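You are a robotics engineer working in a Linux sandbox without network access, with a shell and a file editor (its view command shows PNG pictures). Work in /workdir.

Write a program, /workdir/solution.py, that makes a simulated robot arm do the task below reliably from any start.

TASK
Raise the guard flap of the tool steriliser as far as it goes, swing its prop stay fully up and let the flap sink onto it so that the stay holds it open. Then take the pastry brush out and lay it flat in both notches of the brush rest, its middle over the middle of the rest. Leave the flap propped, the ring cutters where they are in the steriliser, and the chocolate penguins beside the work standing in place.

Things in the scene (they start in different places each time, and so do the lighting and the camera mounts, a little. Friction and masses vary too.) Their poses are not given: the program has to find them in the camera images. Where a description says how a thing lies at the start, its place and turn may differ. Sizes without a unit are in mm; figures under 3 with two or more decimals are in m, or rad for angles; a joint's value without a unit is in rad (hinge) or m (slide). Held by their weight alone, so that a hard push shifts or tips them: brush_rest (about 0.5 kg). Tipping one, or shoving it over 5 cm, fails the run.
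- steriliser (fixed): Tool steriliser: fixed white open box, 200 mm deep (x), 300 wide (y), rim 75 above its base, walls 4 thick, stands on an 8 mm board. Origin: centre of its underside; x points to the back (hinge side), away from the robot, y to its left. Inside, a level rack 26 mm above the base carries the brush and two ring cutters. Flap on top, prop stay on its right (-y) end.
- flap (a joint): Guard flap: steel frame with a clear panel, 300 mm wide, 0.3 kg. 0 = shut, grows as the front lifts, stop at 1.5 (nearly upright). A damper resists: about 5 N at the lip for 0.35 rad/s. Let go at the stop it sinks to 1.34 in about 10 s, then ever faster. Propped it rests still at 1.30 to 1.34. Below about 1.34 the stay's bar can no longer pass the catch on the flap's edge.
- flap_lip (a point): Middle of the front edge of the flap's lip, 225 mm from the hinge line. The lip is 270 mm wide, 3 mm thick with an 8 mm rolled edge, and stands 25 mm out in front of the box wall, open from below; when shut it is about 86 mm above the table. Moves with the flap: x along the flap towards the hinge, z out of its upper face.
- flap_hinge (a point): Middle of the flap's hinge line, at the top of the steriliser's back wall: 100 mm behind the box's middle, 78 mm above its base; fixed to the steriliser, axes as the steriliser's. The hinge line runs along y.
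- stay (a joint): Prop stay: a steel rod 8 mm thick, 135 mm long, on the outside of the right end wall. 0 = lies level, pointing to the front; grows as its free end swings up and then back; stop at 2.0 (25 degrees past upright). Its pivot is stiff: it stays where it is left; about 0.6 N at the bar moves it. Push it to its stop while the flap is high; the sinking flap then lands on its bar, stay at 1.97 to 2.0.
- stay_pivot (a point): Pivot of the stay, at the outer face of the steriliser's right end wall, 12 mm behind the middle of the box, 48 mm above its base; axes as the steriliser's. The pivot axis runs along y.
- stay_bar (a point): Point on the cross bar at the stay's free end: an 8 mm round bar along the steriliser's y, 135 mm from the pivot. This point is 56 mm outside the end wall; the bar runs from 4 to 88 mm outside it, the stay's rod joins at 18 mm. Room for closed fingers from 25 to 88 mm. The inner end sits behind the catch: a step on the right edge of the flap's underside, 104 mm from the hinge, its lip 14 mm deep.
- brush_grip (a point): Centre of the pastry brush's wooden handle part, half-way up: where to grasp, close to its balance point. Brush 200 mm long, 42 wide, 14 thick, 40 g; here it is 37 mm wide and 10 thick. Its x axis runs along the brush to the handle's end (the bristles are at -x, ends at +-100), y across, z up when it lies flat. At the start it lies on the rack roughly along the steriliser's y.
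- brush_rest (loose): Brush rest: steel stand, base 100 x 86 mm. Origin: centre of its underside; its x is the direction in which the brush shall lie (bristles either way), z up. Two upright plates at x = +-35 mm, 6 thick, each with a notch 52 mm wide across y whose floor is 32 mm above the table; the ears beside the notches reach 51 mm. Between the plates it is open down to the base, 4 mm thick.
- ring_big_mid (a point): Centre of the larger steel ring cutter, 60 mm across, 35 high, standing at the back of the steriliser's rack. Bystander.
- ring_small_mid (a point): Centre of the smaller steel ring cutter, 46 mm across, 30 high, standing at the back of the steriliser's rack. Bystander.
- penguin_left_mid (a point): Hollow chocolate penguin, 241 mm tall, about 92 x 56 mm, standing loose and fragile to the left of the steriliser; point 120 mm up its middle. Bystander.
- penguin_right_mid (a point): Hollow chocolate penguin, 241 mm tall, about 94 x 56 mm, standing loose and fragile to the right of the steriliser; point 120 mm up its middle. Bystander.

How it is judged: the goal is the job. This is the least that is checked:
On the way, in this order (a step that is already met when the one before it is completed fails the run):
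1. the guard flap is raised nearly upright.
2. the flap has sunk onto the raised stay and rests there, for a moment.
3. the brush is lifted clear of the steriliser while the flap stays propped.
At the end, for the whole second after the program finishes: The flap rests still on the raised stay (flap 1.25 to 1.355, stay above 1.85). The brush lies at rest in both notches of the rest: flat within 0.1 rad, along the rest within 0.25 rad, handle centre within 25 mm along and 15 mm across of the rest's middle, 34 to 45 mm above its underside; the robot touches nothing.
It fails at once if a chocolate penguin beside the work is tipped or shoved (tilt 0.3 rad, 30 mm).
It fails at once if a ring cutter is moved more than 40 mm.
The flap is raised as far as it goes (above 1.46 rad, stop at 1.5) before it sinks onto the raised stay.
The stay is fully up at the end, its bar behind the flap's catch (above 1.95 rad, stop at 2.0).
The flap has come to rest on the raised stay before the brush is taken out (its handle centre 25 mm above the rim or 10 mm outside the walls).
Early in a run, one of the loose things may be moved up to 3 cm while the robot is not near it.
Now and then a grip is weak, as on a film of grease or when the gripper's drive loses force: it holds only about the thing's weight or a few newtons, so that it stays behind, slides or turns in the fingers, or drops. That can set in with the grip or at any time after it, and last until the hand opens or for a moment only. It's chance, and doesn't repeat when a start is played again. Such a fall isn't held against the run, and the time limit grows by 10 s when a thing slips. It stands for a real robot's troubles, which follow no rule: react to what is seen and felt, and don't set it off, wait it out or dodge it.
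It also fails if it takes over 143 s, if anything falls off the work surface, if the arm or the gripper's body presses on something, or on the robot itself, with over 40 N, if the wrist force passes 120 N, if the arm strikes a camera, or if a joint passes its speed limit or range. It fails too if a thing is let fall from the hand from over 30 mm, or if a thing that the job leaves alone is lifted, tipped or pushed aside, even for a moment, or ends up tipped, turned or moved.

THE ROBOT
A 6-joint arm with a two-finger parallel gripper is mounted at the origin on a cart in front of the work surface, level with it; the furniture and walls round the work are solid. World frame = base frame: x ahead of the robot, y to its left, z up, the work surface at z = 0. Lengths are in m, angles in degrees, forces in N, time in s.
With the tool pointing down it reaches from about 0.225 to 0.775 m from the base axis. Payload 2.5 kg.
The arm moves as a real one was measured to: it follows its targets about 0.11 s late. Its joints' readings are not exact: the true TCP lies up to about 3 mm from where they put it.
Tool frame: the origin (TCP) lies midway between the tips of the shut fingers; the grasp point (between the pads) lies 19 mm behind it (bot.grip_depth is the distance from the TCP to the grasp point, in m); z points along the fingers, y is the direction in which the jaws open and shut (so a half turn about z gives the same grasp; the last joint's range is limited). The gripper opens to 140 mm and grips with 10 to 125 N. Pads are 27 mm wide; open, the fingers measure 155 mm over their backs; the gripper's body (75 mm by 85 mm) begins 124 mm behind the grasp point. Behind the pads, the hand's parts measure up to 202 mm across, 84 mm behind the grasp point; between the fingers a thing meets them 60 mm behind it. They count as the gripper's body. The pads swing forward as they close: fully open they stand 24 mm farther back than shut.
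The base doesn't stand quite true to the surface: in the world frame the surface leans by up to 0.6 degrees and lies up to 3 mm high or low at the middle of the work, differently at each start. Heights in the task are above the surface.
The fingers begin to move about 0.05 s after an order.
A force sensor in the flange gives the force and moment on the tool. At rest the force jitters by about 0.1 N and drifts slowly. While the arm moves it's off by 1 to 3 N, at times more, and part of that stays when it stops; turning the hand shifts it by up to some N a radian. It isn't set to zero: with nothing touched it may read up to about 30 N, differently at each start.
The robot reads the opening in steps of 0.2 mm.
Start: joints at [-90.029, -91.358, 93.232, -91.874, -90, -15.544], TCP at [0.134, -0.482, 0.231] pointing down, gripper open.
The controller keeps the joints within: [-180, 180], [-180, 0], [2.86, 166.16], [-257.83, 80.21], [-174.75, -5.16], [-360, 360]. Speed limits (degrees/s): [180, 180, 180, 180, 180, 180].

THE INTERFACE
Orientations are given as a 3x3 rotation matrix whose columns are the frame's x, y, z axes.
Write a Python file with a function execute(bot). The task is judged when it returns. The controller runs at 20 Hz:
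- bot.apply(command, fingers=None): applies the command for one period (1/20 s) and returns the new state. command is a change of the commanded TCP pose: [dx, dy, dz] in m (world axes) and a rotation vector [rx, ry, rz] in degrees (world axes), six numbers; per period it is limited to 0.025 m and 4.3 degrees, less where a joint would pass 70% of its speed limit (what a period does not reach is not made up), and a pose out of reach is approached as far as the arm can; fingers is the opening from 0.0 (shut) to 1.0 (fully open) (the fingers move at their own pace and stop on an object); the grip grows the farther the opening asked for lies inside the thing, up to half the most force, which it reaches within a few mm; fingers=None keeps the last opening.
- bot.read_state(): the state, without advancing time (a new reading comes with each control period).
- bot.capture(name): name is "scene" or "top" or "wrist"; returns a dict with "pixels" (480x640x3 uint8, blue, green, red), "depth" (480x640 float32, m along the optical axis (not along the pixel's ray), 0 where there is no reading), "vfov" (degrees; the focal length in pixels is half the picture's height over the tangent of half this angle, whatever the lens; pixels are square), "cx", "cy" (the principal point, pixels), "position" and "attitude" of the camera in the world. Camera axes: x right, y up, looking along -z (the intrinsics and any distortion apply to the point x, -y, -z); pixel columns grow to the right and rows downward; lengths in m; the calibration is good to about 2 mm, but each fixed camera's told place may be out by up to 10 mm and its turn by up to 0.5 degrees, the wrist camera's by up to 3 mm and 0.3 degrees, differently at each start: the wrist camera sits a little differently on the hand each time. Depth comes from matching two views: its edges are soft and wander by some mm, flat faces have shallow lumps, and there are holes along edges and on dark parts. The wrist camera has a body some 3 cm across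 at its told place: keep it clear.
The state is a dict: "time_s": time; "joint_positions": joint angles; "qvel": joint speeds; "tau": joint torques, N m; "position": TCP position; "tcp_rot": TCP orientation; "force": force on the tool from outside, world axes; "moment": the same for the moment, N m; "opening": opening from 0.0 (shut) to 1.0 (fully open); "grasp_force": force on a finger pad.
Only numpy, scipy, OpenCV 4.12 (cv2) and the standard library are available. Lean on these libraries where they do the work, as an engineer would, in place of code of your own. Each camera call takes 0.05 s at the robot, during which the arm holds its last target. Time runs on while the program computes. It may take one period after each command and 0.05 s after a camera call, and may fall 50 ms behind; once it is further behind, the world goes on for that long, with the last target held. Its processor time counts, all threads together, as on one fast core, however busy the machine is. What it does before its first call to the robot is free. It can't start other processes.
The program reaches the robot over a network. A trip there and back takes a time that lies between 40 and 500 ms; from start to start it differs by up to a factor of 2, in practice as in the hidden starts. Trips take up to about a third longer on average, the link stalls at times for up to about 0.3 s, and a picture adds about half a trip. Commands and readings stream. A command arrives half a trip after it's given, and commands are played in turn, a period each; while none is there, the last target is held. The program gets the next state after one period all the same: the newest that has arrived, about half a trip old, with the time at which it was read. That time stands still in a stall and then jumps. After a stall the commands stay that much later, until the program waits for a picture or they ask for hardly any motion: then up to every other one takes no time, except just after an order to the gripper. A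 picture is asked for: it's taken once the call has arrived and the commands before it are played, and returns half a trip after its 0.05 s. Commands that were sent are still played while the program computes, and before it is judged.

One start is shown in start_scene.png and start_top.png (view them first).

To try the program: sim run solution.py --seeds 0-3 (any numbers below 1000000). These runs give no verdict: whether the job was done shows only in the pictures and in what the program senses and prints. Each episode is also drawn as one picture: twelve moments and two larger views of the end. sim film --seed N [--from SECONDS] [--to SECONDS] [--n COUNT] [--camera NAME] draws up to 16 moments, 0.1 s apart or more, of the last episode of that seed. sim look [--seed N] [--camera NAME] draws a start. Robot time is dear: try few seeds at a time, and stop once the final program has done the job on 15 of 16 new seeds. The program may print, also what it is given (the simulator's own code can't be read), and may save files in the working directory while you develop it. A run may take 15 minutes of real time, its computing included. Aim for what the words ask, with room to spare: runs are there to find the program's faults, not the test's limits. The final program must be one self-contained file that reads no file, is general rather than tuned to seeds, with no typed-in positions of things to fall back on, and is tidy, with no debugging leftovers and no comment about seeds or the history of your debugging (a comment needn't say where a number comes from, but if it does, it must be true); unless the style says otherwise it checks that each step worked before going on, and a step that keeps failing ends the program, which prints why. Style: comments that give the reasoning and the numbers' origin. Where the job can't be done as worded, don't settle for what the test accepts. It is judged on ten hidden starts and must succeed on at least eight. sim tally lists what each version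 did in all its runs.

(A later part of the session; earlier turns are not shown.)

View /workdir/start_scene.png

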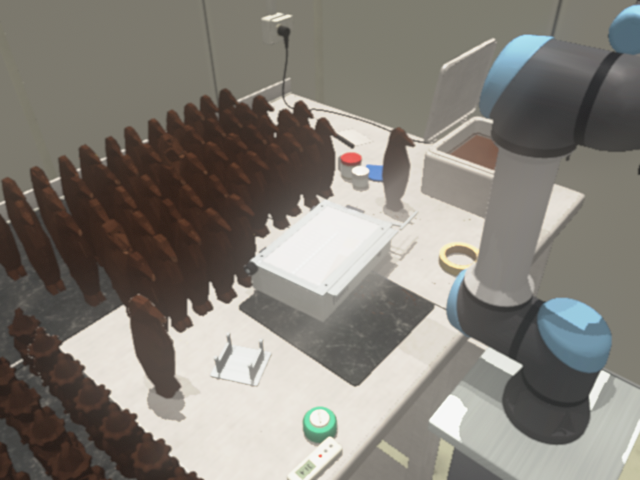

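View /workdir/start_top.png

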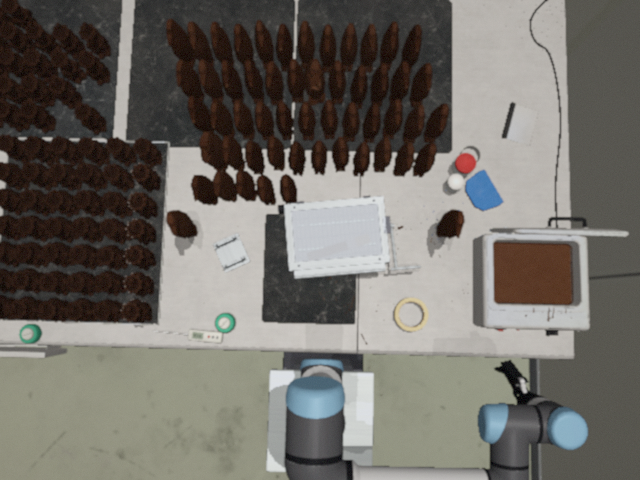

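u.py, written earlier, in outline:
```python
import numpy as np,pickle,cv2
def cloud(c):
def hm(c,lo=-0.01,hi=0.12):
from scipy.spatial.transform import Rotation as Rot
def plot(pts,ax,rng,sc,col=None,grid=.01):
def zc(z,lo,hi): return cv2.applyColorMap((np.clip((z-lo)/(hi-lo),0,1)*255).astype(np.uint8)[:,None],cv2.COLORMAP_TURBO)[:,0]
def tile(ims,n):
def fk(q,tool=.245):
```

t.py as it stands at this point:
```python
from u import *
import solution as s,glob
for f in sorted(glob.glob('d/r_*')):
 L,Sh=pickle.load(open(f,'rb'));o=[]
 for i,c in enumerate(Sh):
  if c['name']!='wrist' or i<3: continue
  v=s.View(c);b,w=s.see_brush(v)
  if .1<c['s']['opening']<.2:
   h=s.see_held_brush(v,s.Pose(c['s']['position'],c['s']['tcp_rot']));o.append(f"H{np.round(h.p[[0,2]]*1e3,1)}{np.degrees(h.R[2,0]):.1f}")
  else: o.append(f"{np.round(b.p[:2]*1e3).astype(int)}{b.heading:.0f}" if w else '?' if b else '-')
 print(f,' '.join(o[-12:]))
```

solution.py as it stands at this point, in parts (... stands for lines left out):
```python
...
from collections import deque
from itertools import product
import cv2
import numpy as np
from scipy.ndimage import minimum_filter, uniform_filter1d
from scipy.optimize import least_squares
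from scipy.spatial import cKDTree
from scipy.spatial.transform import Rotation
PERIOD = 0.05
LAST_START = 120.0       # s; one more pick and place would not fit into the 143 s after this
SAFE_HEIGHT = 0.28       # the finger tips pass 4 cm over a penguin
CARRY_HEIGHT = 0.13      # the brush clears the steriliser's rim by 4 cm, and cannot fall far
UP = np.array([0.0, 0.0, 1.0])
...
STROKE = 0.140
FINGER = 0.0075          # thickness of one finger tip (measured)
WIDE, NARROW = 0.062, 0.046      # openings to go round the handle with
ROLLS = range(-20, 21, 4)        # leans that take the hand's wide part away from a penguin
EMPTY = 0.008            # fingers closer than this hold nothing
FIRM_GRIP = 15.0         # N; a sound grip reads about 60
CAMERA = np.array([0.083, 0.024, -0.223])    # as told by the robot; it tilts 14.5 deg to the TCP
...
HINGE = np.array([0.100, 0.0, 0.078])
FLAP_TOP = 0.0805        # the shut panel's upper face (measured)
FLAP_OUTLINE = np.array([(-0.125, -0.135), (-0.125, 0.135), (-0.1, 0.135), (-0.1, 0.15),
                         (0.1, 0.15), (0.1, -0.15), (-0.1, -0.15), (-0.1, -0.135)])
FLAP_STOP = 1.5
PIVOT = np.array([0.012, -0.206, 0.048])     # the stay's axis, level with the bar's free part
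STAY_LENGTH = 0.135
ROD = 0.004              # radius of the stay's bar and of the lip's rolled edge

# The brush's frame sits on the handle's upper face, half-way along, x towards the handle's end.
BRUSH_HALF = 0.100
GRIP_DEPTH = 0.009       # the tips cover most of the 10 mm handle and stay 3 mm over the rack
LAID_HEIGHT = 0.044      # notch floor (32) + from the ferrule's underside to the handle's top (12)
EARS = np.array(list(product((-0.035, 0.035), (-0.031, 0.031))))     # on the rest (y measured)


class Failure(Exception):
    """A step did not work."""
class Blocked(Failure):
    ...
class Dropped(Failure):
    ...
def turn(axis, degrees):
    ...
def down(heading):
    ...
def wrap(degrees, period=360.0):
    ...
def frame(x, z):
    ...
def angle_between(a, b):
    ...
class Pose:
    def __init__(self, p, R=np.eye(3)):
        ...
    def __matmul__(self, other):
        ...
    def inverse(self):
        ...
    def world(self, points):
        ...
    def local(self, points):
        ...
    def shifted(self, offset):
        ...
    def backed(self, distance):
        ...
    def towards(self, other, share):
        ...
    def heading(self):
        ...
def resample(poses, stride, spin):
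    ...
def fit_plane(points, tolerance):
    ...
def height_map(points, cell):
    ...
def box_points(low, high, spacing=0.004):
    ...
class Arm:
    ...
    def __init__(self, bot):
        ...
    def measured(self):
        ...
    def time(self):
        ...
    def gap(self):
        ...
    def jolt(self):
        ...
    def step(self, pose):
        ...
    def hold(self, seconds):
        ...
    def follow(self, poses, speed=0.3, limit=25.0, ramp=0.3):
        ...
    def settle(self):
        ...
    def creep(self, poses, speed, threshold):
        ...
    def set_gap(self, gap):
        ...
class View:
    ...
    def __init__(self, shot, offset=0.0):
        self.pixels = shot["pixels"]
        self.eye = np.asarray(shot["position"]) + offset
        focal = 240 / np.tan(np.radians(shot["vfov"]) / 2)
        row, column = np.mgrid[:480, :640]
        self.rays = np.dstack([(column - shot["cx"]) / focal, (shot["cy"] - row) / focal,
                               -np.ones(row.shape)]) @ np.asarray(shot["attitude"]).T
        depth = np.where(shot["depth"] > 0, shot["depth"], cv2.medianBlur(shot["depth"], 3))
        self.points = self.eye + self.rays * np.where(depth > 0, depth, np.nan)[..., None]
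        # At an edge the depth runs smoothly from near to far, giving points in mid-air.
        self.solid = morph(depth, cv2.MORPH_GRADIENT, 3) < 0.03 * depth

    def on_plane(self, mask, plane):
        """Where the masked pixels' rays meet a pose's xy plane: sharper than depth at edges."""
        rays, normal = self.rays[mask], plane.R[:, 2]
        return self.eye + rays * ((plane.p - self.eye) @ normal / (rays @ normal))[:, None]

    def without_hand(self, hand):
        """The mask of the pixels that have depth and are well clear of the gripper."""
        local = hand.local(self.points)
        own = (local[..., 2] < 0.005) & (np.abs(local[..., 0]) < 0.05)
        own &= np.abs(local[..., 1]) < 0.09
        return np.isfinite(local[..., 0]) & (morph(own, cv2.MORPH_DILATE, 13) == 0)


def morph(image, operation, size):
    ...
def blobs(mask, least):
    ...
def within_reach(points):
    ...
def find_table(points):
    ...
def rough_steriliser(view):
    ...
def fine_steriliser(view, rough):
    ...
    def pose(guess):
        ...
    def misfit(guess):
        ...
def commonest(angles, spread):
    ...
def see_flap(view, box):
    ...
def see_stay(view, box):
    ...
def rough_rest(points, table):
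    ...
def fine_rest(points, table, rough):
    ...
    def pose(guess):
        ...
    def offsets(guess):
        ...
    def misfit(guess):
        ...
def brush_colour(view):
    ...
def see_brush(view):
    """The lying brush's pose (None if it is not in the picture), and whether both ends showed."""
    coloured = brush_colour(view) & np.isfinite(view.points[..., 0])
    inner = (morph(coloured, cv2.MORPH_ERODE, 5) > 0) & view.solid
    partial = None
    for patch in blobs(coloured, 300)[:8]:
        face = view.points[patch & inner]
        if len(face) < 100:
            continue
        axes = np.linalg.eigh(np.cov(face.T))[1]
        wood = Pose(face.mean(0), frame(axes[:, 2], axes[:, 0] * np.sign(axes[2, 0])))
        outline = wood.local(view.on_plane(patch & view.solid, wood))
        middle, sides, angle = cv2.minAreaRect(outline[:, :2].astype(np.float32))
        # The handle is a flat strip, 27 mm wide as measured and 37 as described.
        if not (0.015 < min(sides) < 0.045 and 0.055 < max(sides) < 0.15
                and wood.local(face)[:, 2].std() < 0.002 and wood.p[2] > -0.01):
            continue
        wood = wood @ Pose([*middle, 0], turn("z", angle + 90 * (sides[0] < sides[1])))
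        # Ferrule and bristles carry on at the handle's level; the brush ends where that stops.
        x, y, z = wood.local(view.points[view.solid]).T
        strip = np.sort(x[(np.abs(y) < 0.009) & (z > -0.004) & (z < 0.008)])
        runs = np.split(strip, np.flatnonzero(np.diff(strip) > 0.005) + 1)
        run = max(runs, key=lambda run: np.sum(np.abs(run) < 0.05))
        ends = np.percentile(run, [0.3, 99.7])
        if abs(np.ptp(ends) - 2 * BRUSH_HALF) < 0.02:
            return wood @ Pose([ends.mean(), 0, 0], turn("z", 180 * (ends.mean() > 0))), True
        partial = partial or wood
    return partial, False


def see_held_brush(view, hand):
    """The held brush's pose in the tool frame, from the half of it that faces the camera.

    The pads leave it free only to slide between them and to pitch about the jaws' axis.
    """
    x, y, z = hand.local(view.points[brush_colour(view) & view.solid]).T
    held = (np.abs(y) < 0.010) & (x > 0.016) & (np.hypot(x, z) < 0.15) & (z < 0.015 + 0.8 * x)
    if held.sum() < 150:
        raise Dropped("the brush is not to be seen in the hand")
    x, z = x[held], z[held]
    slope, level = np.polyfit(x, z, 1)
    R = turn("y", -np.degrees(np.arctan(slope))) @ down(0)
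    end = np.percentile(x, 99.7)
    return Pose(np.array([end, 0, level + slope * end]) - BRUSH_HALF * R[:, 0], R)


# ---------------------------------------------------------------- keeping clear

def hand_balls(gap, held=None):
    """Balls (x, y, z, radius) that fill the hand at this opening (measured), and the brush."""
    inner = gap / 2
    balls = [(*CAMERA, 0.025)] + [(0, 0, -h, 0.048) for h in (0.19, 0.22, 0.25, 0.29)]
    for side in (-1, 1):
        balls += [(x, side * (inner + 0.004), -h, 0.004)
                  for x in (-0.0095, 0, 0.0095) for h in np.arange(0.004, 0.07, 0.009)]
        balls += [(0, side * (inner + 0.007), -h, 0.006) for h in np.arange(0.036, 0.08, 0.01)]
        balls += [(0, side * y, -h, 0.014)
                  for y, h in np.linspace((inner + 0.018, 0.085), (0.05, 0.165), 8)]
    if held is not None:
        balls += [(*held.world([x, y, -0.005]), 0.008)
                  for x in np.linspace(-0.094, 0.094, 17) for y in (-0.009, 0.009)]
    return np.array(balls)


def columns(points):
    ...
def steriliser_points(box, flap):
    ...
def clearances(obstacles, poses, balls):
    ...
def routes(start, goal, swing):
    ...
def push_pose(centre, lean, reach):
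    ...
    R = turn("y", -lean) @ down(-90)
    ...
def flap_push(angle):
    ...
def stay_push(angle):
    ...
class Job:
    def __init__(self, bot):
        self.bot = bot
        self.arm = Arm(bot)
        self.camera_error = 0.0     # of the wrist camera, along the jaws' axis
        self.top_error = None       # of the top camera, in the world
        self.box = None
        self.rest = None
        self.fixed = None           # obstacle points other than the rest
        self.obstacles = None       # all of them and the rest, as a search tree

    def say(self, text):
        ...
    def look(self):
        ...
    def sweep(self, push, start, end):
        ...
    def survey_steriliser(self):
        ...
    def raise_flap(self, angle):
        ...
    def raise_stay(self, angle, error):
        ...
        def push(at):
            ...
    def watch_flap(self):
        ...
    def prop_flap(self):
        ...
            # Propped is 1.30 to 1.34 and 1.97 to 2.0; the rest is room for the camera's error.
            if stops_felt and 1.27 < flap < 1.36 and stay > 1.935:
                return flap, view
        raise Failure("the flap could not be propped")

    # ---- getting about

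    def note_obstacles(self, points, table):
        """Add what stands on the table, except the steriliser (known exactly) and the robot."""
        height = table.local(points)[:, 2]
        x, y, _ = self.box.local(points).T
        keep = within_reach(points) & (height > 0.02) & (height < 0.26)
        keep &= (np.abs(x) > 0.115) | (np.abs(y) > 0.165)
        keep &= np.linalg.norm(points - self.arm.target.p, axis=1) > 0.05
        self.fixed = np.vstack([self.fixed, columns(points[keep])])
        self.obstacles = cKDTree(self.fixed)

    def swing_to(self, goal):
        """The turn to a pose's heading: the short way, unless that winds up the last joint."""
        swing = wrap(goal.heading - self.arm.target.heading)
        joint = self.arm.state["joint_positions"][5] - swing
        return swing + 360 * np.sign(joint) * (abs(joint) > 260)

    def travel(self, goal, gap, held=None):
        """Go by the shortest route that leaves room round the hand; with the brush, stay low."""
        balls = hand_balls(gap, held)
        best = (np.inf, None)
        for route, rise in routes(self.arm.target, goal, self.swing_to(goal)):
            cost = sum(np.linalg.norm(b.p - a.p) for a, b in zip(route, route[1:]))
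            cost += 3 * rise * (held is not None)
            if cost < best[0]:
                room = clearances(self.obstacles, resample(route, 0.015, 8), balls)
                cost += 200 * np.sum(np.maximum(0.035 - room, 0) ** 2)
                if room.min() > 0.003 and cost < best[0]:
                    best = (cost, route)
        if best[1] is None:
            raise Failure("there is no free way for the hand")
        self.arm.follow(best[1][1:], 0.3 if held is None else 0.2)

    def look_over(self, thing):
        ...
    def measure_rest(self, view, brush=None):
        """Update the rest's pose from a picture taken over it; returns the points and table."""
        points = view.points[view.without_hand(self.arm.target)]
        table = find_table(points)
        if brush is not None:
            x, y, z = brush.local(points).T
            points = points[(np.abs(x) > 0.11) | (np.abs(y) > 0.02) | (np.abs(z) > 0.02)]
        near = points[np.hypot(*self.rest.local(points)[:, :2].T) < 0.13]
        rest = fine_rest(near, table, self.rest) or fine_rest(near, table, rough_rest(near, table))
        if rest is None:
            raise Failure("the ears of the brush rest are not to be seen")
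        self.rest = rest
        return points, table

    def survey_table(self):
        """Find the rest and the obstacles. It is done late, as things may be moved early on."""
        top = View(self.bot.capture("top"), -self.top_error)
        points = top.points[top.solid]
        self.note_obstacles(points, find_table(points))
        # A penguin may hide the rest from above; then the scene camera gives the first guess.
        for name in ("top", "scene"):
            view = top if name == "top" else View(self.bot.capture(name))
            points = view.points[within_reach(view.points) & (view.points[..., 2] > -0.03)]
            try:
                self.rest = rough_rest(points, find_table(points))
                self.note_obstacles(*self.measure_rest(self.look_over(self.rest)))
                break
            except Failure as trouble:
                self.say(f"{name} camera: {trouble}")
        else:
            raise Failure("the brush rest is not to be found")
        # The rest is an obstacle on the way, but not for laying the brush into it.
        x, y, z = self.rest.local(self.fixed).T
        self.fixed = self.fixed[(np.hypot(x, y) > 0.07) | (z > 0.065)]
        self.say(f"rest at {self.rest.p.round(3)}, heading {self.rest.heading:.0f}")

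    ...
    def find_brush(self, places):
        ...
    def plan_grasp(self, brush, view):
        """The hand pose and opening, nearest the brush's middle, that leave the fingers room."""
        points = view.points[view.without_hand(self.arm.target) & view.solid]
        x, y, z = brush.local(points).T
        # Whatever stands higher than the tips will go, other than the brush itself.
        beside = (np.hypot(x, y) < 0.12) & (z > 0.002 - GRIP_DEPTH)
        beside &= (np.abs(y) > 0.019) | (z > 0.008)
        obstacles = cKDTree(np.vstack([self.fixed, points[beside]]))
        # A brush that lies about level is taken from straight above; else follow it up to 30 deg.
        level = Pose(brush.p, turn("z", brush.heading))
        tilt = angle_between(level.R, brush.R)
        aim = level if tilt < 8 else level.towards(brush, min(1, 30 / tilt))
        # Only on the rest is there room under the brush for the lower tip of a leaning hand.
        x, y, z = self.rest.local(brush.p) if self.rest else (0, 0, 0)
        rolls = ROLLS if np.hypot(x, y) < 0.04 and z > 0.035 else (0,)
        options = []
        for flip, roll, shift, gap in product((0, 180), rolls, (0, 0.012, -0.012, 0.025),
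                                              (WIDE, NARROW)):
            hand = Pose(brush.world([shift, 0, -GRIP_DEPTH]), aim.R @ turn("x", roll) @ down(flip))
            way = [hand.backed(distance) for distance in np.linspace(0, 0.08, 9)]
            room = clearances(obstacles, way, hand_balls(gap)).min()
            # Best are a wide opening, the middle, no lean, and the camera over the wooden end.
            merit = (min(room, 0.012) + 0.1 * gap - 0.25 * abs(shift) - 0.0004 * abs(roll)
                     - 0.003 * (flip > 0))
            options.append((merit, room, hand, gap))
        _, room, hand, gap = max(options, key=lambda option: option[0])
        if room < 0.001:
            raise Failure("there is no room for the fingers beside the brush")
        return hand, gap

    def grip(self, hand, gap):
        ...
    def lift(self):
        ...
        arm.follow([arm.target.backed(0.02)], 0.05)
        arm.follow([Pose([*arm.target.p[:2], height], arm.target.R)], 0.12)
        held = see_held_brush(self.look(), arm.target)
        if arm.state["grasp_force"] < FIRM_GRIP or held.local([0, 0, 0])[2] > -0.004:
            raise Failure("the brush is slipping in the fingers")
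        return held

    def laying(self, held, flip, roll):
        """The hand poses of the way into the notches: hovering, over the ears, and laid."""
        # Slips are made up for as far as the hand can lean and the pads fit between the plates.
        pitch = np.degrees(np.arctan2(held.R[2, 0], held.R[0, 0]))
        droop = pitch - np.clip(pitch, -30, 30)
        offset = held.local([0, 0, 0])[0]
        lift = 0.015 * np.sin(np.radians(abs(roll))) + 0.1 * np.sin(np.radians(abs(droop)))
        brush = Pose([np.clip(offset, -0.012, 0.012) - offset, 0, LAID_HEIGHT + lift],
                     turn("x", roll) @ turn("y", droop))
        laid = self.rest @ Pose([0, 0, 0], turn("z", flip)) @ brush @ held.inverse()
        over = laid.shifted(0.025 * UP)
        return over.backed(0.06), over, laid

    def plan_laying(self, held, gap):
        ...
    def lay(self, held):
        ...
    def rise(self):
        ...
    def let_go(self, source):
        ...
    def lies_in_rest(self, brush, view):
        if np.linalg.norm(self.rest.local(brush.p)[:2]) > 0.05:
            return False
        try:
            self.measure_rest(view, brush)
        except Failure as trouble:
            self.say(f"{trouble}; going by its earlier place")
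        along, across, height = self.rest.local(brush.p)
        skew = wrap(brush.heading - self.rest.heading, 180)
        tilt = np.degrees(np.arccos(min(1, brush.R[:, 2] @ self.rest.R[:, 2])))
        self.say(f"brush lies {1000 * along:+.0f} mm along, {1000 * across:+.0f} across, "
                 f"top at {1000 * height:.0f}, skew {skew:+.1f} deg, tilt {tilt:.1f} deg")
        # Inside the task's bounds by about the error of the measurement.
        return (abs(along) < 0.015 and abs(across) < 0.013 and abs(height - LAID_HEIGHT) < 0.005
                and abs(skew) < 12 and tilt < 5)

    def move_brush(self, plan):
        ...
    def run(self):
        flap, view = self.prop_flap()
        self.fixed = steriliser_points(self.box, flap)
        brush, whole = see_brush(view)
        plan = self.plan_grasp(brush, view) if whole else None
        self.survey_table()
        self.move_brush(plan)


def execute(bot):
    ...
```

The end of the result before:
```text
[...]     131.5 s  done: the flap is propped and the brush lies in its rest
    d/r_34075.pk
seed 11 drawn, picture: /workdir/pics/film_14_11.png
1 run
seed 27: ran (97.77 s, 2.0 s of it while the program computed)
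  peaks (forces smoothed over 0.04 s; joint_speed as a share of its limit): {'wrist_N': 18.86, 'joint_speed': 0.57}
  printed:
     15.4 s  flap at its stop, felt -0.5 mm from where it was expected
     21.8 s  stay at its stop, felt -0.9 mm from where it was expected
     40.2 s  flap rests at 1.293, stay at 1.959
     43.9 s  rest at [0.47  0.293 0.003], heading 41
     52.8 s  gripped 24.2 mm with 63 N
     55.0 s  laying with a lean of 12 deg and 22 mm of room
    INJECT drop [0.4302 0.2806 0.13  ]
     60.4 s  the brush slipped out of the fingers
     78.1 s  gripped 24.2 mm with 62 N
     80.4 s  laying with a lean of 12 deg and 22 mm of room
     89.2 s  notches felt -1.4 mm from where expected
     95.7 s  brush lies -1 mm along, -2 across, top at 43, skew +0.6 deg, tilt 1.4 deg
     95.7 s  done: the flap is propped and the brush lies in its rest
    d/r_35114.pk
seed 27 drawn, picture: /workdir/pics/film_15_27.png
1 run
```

```bash
cd /workdir; cat > t.py <<'E'
from u import *
import solution as s
from scipy.spatial import cKDTree
L,Sh=pickle.load(open('d/r_35328.pk','rb'))
class B:
  def read_state(_): return Sh[0]['s']
j=s.Job(B());ro=s.rough_steriliser(s.View(Sh[0]));j.box=s.fine_steriliser(s.View(Sh[2]),ro);j.top_error=ro.p-j.box.p;print(j.top_error)
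k=[i for i,c in enumerate(Sh) if c['name']=='top'][1]
j.fixed=s.steriliser_points(j.box,1.3);n0=len(j.fixed)
P=lambda c:s.Pose(c['s']['position'],c['s']['tcp_rot'])
j.arm.target=P(Sh[k]);top=s.View(Sh[k],-j.top_error);p=top.points[top.solid];j.note_obstacles(p,s.find_table(p));n1=len(j.fixed)
j.rest=s.rough_rest(p[s.within_reach(p)],s.find_table(p));print(j.rest.p)
j.arm.target=P(Sh[k+1]);j.note_obstacles(*j.measure_rest(s.View(Sh[k+1])));print(j.rest.p)
src=np.r_[np.zeros(n0),np.ones(n1-n0),2*np.ones(len(j.fixed)-n1)].astype(int)
x,y,z=j.rest.local(j.fixed).T;m=(np.hypot(x,y)>.07)|(z>.065);F=j.fixed[m];src=src[m];T=cKDTree(F)
held=s.Pose([0,0,-.008],s.down(0));b=s.hand_balls(.038,held)
for flip in(0,180):
  ho,ov,la=j.laying(held,flip,0)
  for q in s.resample([ho.backed(.15),ov,la],.025,10):
    d,i=T.query(q.world(b[:,:3]));d=d-b[:,3];a=d.argmin();print(flip,q.p[2].round(3),d[a].round(4),b[a],j.rest.local(F[i[a]]),src[i[a]])
Q=j.rest.local(F);col=np.array([(0,0,0),(255,0,0),(0,0,255)])[src]
o=np.argsort(Q[:,2])
ims=[plot(Q,(0,1),((-.2,.2),(-.2,.2)),1600,col),plot(Q[o],(0,1),((-.2,.2),(-.2,.2)),1600,zc(Q[o,2],0,.25))]
m=abs(Q[:,1])<.03;ims+=[plot(Q[m],(0,2),((-.2,.2),(-.0,.3)),1600,col[m]),Sh[k+1]['pixels']]
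cv2.imwrite('m.png',tile(ims,2))
E
python3 t.py
```

View /workdir/m.png

```text
[-0.0004 -0.0162  0.0034]
[0.5735 0.3063 0.0026]
[0.5674 0.293  0.0013]
0 0.272 0.0383 [ 0.094  0.009 -0.003  0.008] [ 0.1138 -0.0308  0.2383] 2
0 0.249 0.0211 [ 0.094  0.009 -0.003  0.008] [ 0.1059 -0.0218  0.2273] 2
0 0.225 0.0018 [ 0.094  0.009 -0.003  0.008] [ 0.0981 -0.0127  0.2189] 2
0 0.202 -0.0048 [ 0.094  0.009 -0.003  0.008] [ 0.0955 -0.0097  0.2008] 2
0 0.178 -0.0045 [ 0.094  0.009 -0.003  0.008] [ 0.0925 -0.0123  0.1801] 2
0 0.155 -0.0045 [ 0.094  0.009 -0.003  0.008] [ 0.0926 -0.0122  0.1561] 2
0 0.131 -0.0045 [ 0.094  0.009 -0.003  0.008] [ 0.0927 -0.0122  0.1321] 2
0 0.108 -0.0044 [ 0.094  0.009 -0.003  0.008] [ 0.0928 -0.0121  0.1081] 2
0 0.084 -0.0045 [ 0.094  0.009 -0.003  0.008] [ 0.0959 -0.0095  0.0888] 2
0 0.061 -0.0049 [ 0.094  0.009 -0.003  0.008] [ 0.0959 -0.0094  0.0648] 2
0 0.037 -0.0052 [ 0.094  0.009 -0.003  0.008] [ 0.096  -0.0094  0.0408] 2
180 0.272 0.0383 [-0.094 -0.009 -0.003  0.008] [ 0.1138 -0.0308  0.2383] 2
180 0.249 0.0211 [-0.094 -0.009 -0.003  0.008] [ 0.1059 -0.0218  0.2273] 2
180 0.225 0.0018 [-0.094 -0.009 -0.003  0.008] [ 0.0981 -0.0127  0.2189] 2
180 0.202 -0.0048 [-0.094 -0.009 -0.003  0.008] [ 0.0955 -0.0097  0.2008] 2
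180 0.178 -0.0045 [-0.094 -0.009 -0.003  0.008] [ 0.0925 -0.0123  0.1801] 2
180 0.155 -0.0045 [-0.094 -0.009 -0.003  0.008] [ 0.0926 -0.0122  0.1561] 2
180 0.131 -0.0045 [-0.094 -0.009 -0.003  0.008] [ 0.0927 -0.0122  0.1321] 2
180 0.108 -0.0044 [-0.094 -0.009 -0.003  0.008] [ 0.0928 -0.0121  0.1081] 2
180 0.084 -0.0045 [-0.094 -0.009 -0.003  0.008] [ 0.0959 -0.0095  0.0888] 2
180 0.061 -0.0049 [-0.094 -0.009 -0.003  0.008] [ 0.0959 -0.0094  0.0648] 2
180 0.037 -0.0052 [-0.094 -0.009 -0.003  0.008] [ 0.096  -0.0094  0.0408] 2
```

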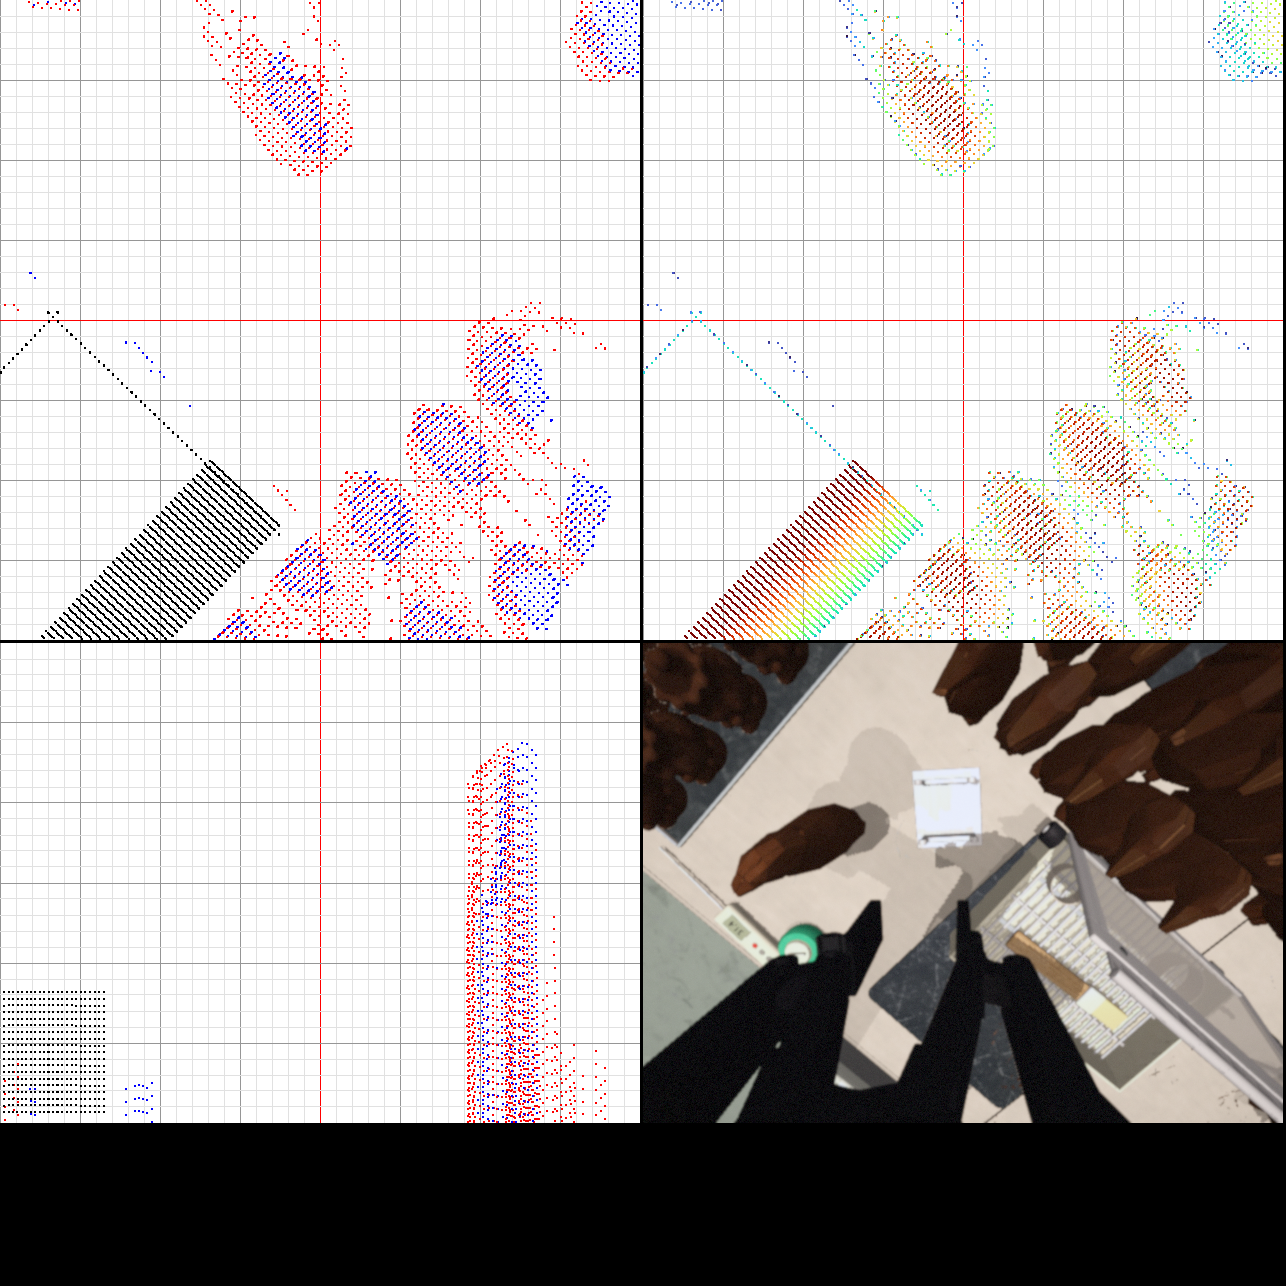

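```bash
cd /workdir; cat > ed.py <<'E'
s=open('solution.py').read()
def rep(a,b):
    global s
    assert s.count(a)==1,a
    s=s.replace(a,b)
def between(a,b,new):
    global s
    i=s.index(a);j=s.index(b,i)
    s=s[:i]+new+s[j:]
between('        self.eye = np.asarray','        # At an edge','''        self.camera = Pose(np.asarray(shot["position"]) + offset, shot["attitude"])
        self.focal = 240 / np.tan(np.radians(shot["vfov"]) / 2)
        self.centre = shot["cx"], shot["cy"]
        row, column = np.mgrid[:480, :640]
        self.rays = np.dstack([column - shot["cx"], shot["cy"] - row,
                               np.full(row.shape, -self.focal)]) @ self.camera.R.T / self.focal
        depth = np.where(shot["depth"] > 0, shot["depth"], cv2.medianBlur(shot["depth"], 3))
        self.depth = depth
        self.points = self.camera.p + self.rays * np.where(depth > 0, depth, np.nan)[..., None]
''')
between('        rays, normal = self.rays','    def without_hand','''        eye, rays, normal = self.camera.p, self.rays[mask], plane.R[:, 2]
        return eye + rays * ((plane.p - eye) @ normal / (rays @ normal))[:, None]

    def sees_through(self, points):
        """The mask of the points that are shown to be empty, as something farther is seen."""
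        x, y, z = self.camera.local(points).T
        column = np.round(self.centre[0] - self.focal * x / z).astype(int)
        row = np.round(self.centre[1] + self.focal * y / z).astype(int)
        nearest = np.pad(morph(self.depth, cv2.MORPH_ERODE, 5), 1)      # 0 outside the picture
        return (z < 0) & (nearest[np.clip(row + 1, 0, 481), np.clip(column + 1, 0, 641)] > 0.01 - z)

''')
rep("BRUSH_HALF * R[:, 0], R)","SEEN_HALF * R[:, 0], R)")
rep("2 * BRUSH_HALF","2 * SEEN_HALF")
rep("BRUSH_HALF = 0.100\n","SEEN_HALF = 0.0985       # half its 200 mm, less what the soft depth edges take (measured)\n")
between("def hand_balls","    inner = gap",'''def brush_balls(brush):
    """Balls (x, y, z, radius) that fill the brush at a pose."""
    return np.array([(*brush.world([x, y, -0.005]), 0.008)
                     for x in np.linspace(-0.093, 0.093, 17) for y in (-0.009, 0.009)])


def hand_balls(gap):
    """Balls that fill the hand at this opening (its outline is measured), and its camera."""
''')
between("    if held is not None:\n        balls +=","    return np.array(balls)","")
rep("        balls = hand_balls(gap, held)\n","""        balls = hand_balls(gap)
        if held is not None:
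            balls = np.vstack([balls, brush_balls(held)])
""")
between("    def note_obstacles","    def swing_to",'''    def note_obstacles(self, view, usable):
        """Add what stands on the table in a picture, and forget what it shows to be empty."""
        points = view.points[usable]
        height = find_table(points).local(points)[:, 2]
        x, y, _ = self.box.local(points).T
        keep = within_reach(points) & (height > 0.02)
        keep &= (np.abs(x) > 0.115) | (np.abs(y) > 0.165)       # the steriliser is known exactly
        # Only the robot is higher than the penguins, and only its finger tips are lower.
        keep &= (height < 0.26) & (np.linalg.norm(points - self.arm.target.p, axis=1) > 0.05)
        self.clutter = np.vstack([self.clutter, columns(points[keep])])
        self.clutter = self.clutter[~view.sees_through(self.clutter)]
        self.obstacles = cKDTree(np.vstack([self.shell, self.clutter]))

    def obstacles_but_rest(self):
        """The rest is in the way when passing, but not when working in it."""
        x, y, z = (self.rest or self.box).local(self.clutter).T
        return np.vstack([self.shell, self.clutter[(np.hypot(x, y) > 0.07) | (z > 0.065)]])

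''')
between("        self.fixed = None","\n    def say",'''        self.shell = None           # points on the open steriliser
        self.clutter = np.empty((0, 3))     # points on everything else
        self.obstacles = None       # both, as a search tree
''')
rep('''taken over it; returns the points and table."""''','''taken over it."""''')
rep("        self.rest = rest\n        return points, table\n","        self.rest = rest\n")
rep('''        points = top.points[top.solid]
        self.note_obstacles(points, find_table(points))
''','''        self.note_obstacles(top, top.solid)
''')
rep('''                self.note_obstacles(*self.measure_rest(self.look_over(self.rest)))
''','''                view = self.look_over(self.rest)
                self.measure_rest(view)
''')
between("        # The rest is an obstacle on the way","        self.say(f\"rest at",'''        self.note_obstacles(view, view.without_hand(self.arm.target))
''')
rep("np.vstack([self.fixed, points[beside]])","np.vstack([self.obstacles_but_rest(), points[beside]])")
rep("self.fixed = steriliser_points","self.shell = steriliser_points")
between("    def laying","    def lay(",'''    def laying(self, held, seat, flip, roll):
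        """The hand poses of the way into the notches: hovering, over the ears, and laid."""
        # Slips are made up for as far as the hand can lean and the pads fit between the plates.
        pitch = np.degrees(np.arctan2(held.R[2, 0], held.R[0, 0]))
        droop = pitch - np.clip(pitch, -30, 30)
        lift = 0.015 * np.sin(np.radians(abs(roll))) + 0.1 * np.sin(np.radians(abs(droop)))
        brush = Pose([0, 0, lift], turn("z", flip) @ turn("x", roll) @ turn("y", droop))
        laid = seat @ brush @ held.inverse()
        laid = self.rest @ laid.shifted([np.clip(laid.p[0], -0.014, 0.014) - laid.p[0], 0, 0])
        over = laid.shifted(0.025 * UP)
        # A seat that is off the middle is come at from that side: penguins are widest higher up.
        return over.backed(0.06).shifted(self.rest.R[:, 0] * 2 * seat.p[0]), over, laid

    def plan_laying(self, held, gap):
        """Choose the brush's seat in the rest, its way round and the hand's lean.

        Without a penguin close by, that is the middle, straight, with the hand upright. The
        seats on offer use at most half of the room that the task and the notches leave.
        """
        obstacles = cKDTree(self.obstacles_but_rest())

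        def seat_room(seat):
            way = resample(list(self.laying(held, seat, 0, 0)), 0.012, 10)
            return clearances(obstacles, way, brush_balls(held)).min()

        def room_for(flip, roll):
            hover, over, laid = self.laying(held, seat, flip, roll)
            way = resample([hover, over, laid], 0.012, 10)
            way_out = resample([hover.backed(0.15), hover], 0.015, 10)
            return min(clearances(obstacles, way + way_out, hand_balls(gap)).min(),
                       clearances(obstacles, way, brush_balls(held)).min() + 0.01)

        seats = [Pose([along, 0, LAID_HEIGHT], turn("z", skew))
                 for along, skew in product(np.linspace(-0.012, 0.012, 5), (-6, 0, 6))]
        seat = max(seats, key=lambda seat: min(seat_room(seat), 0.012) - 0.3 * abs(seat.p[0])
                   - 0.0004 * abs(seat.heading))
        flip, roll = max(product((0, 180), ROLLS), key=lambda turns: (
            min(room_for(*turns), 0.022) - 0.0007 * abs(turns[1])
            - 1e-5 * abs(self.swing_to(self.laying(held, seat, *turns)[0]))))
        rooms = seat_room(seat), room_for(flip, roll)
        self.say(f"laying {1000 * seat.p[0]:+.0f} mm along, skew {seat.heading:.0f}, lean {roll}; "
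                 f"room for the brush {1000 * rooms[0]:.0f} mm, for the hand {1000 * rooms[1]:.0f}")
        if min(rooms) < 0.002:
            raise Failure("there is no room at the rest")
        return seat, flip, roll

''')
rep("abs(along) < 0.015 and","abs(along) < 0.019 and")
open('solution.py','w').write(s)
E
python3 ed.py
cat > t.py <<'E'
from u import *
import solution as s,glob,time
for f in glob.glob('d/r_*'):
 try: L,Sh=pickle.load(open(f,'rb'))
 except Exception: continue
 k=[i for i,c in enumerate(Sh) if c['name']=='top'][1]
 class B:
  def read_state(_): return Sh[k+1]['s']
 j=s.Job(B());ro=s.rough_steriliser(s.View(Sh[0]));j.box=s.fine_steriliser(s.View(Sh[2]),ro);j.top_error=ro.p-j.box.p
 j.shell=s.steriliser_points(j.box,1.3)
 P=lambda c:s.Pose(c['s']['position'],c['s']['tcp_rot'])
 j.arm.target=P(Sh[k]);top=s.View(Sh[k],-j.top_error);j.note_obstacles(top,top.solid);p=top.points[top.solid];n=len(j.clutter)
 j.rest=s.rough_rest(p[s.within_reach(p)],s.find_table(p))
 j.arm.target=P(Sh[k+1]);v=s.View(Sh[k+1]);j.measure_rest(v);j.note_obstacles(v,v.without_hand(j.arm.target))
 t=time.time();print(f,n,len(j.clutter));j.plan_laying(s.Pose([0,0,-.008],s.down(0)),.038);print(time.time()-t)
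 if '35328' in f:
  Q=j.rest.local(j.clutter);m=abs(Q[:,1]+.01)<.02;m2=abs(Q[:,0]+.02)<.03
  cv2.imwrite('m.png',tile([plot(Q[m],(0,2),((-.0,.2),(-.0,.3)),2400),plot(Q[m2],(1,2),((0,.25),(-.0,.3)),2400)],2))
E
python3 t.py
```

View /workdir/m.png

```text
d/r_35745.pk 74405 89487
 42.3 s  laying +0 mm along, skew 0, lean 0; room for the brush 28 mm, for the hand 38
0.14937758445739746
d/r_38276.pk 76801 97830
 33.6 s  laying +0 mm along, skew 0, lean 0; room for the brush 40 mm, for the hand 40
0.41384387016296387
d/r_35328.pk 78953 110407
 44.7 s  laying -12 mm along, skew 0, lean 0; room for the brush 12 mm, for the hand 20
0.46904420852661133
d/r_35114.pk 79046 91797
 44.4 s  laying +0 mm along, skew 0, lean -16; room for the brush 32 mm, for the hand 24
0.3750343322753906
d/r_38383.pk 77676 107784
 42.0 s  laying +0 mm along, skew 0, lean -8; room for the brush 37 mm, for the hand 25
0.8598005771636963
d/r_35663.pk 73964 105203
 35.5 s  laying +0 mm along, skew 0, lean 0; room for the brush 40 mm, for the hand 40
0.8481709957122803
```

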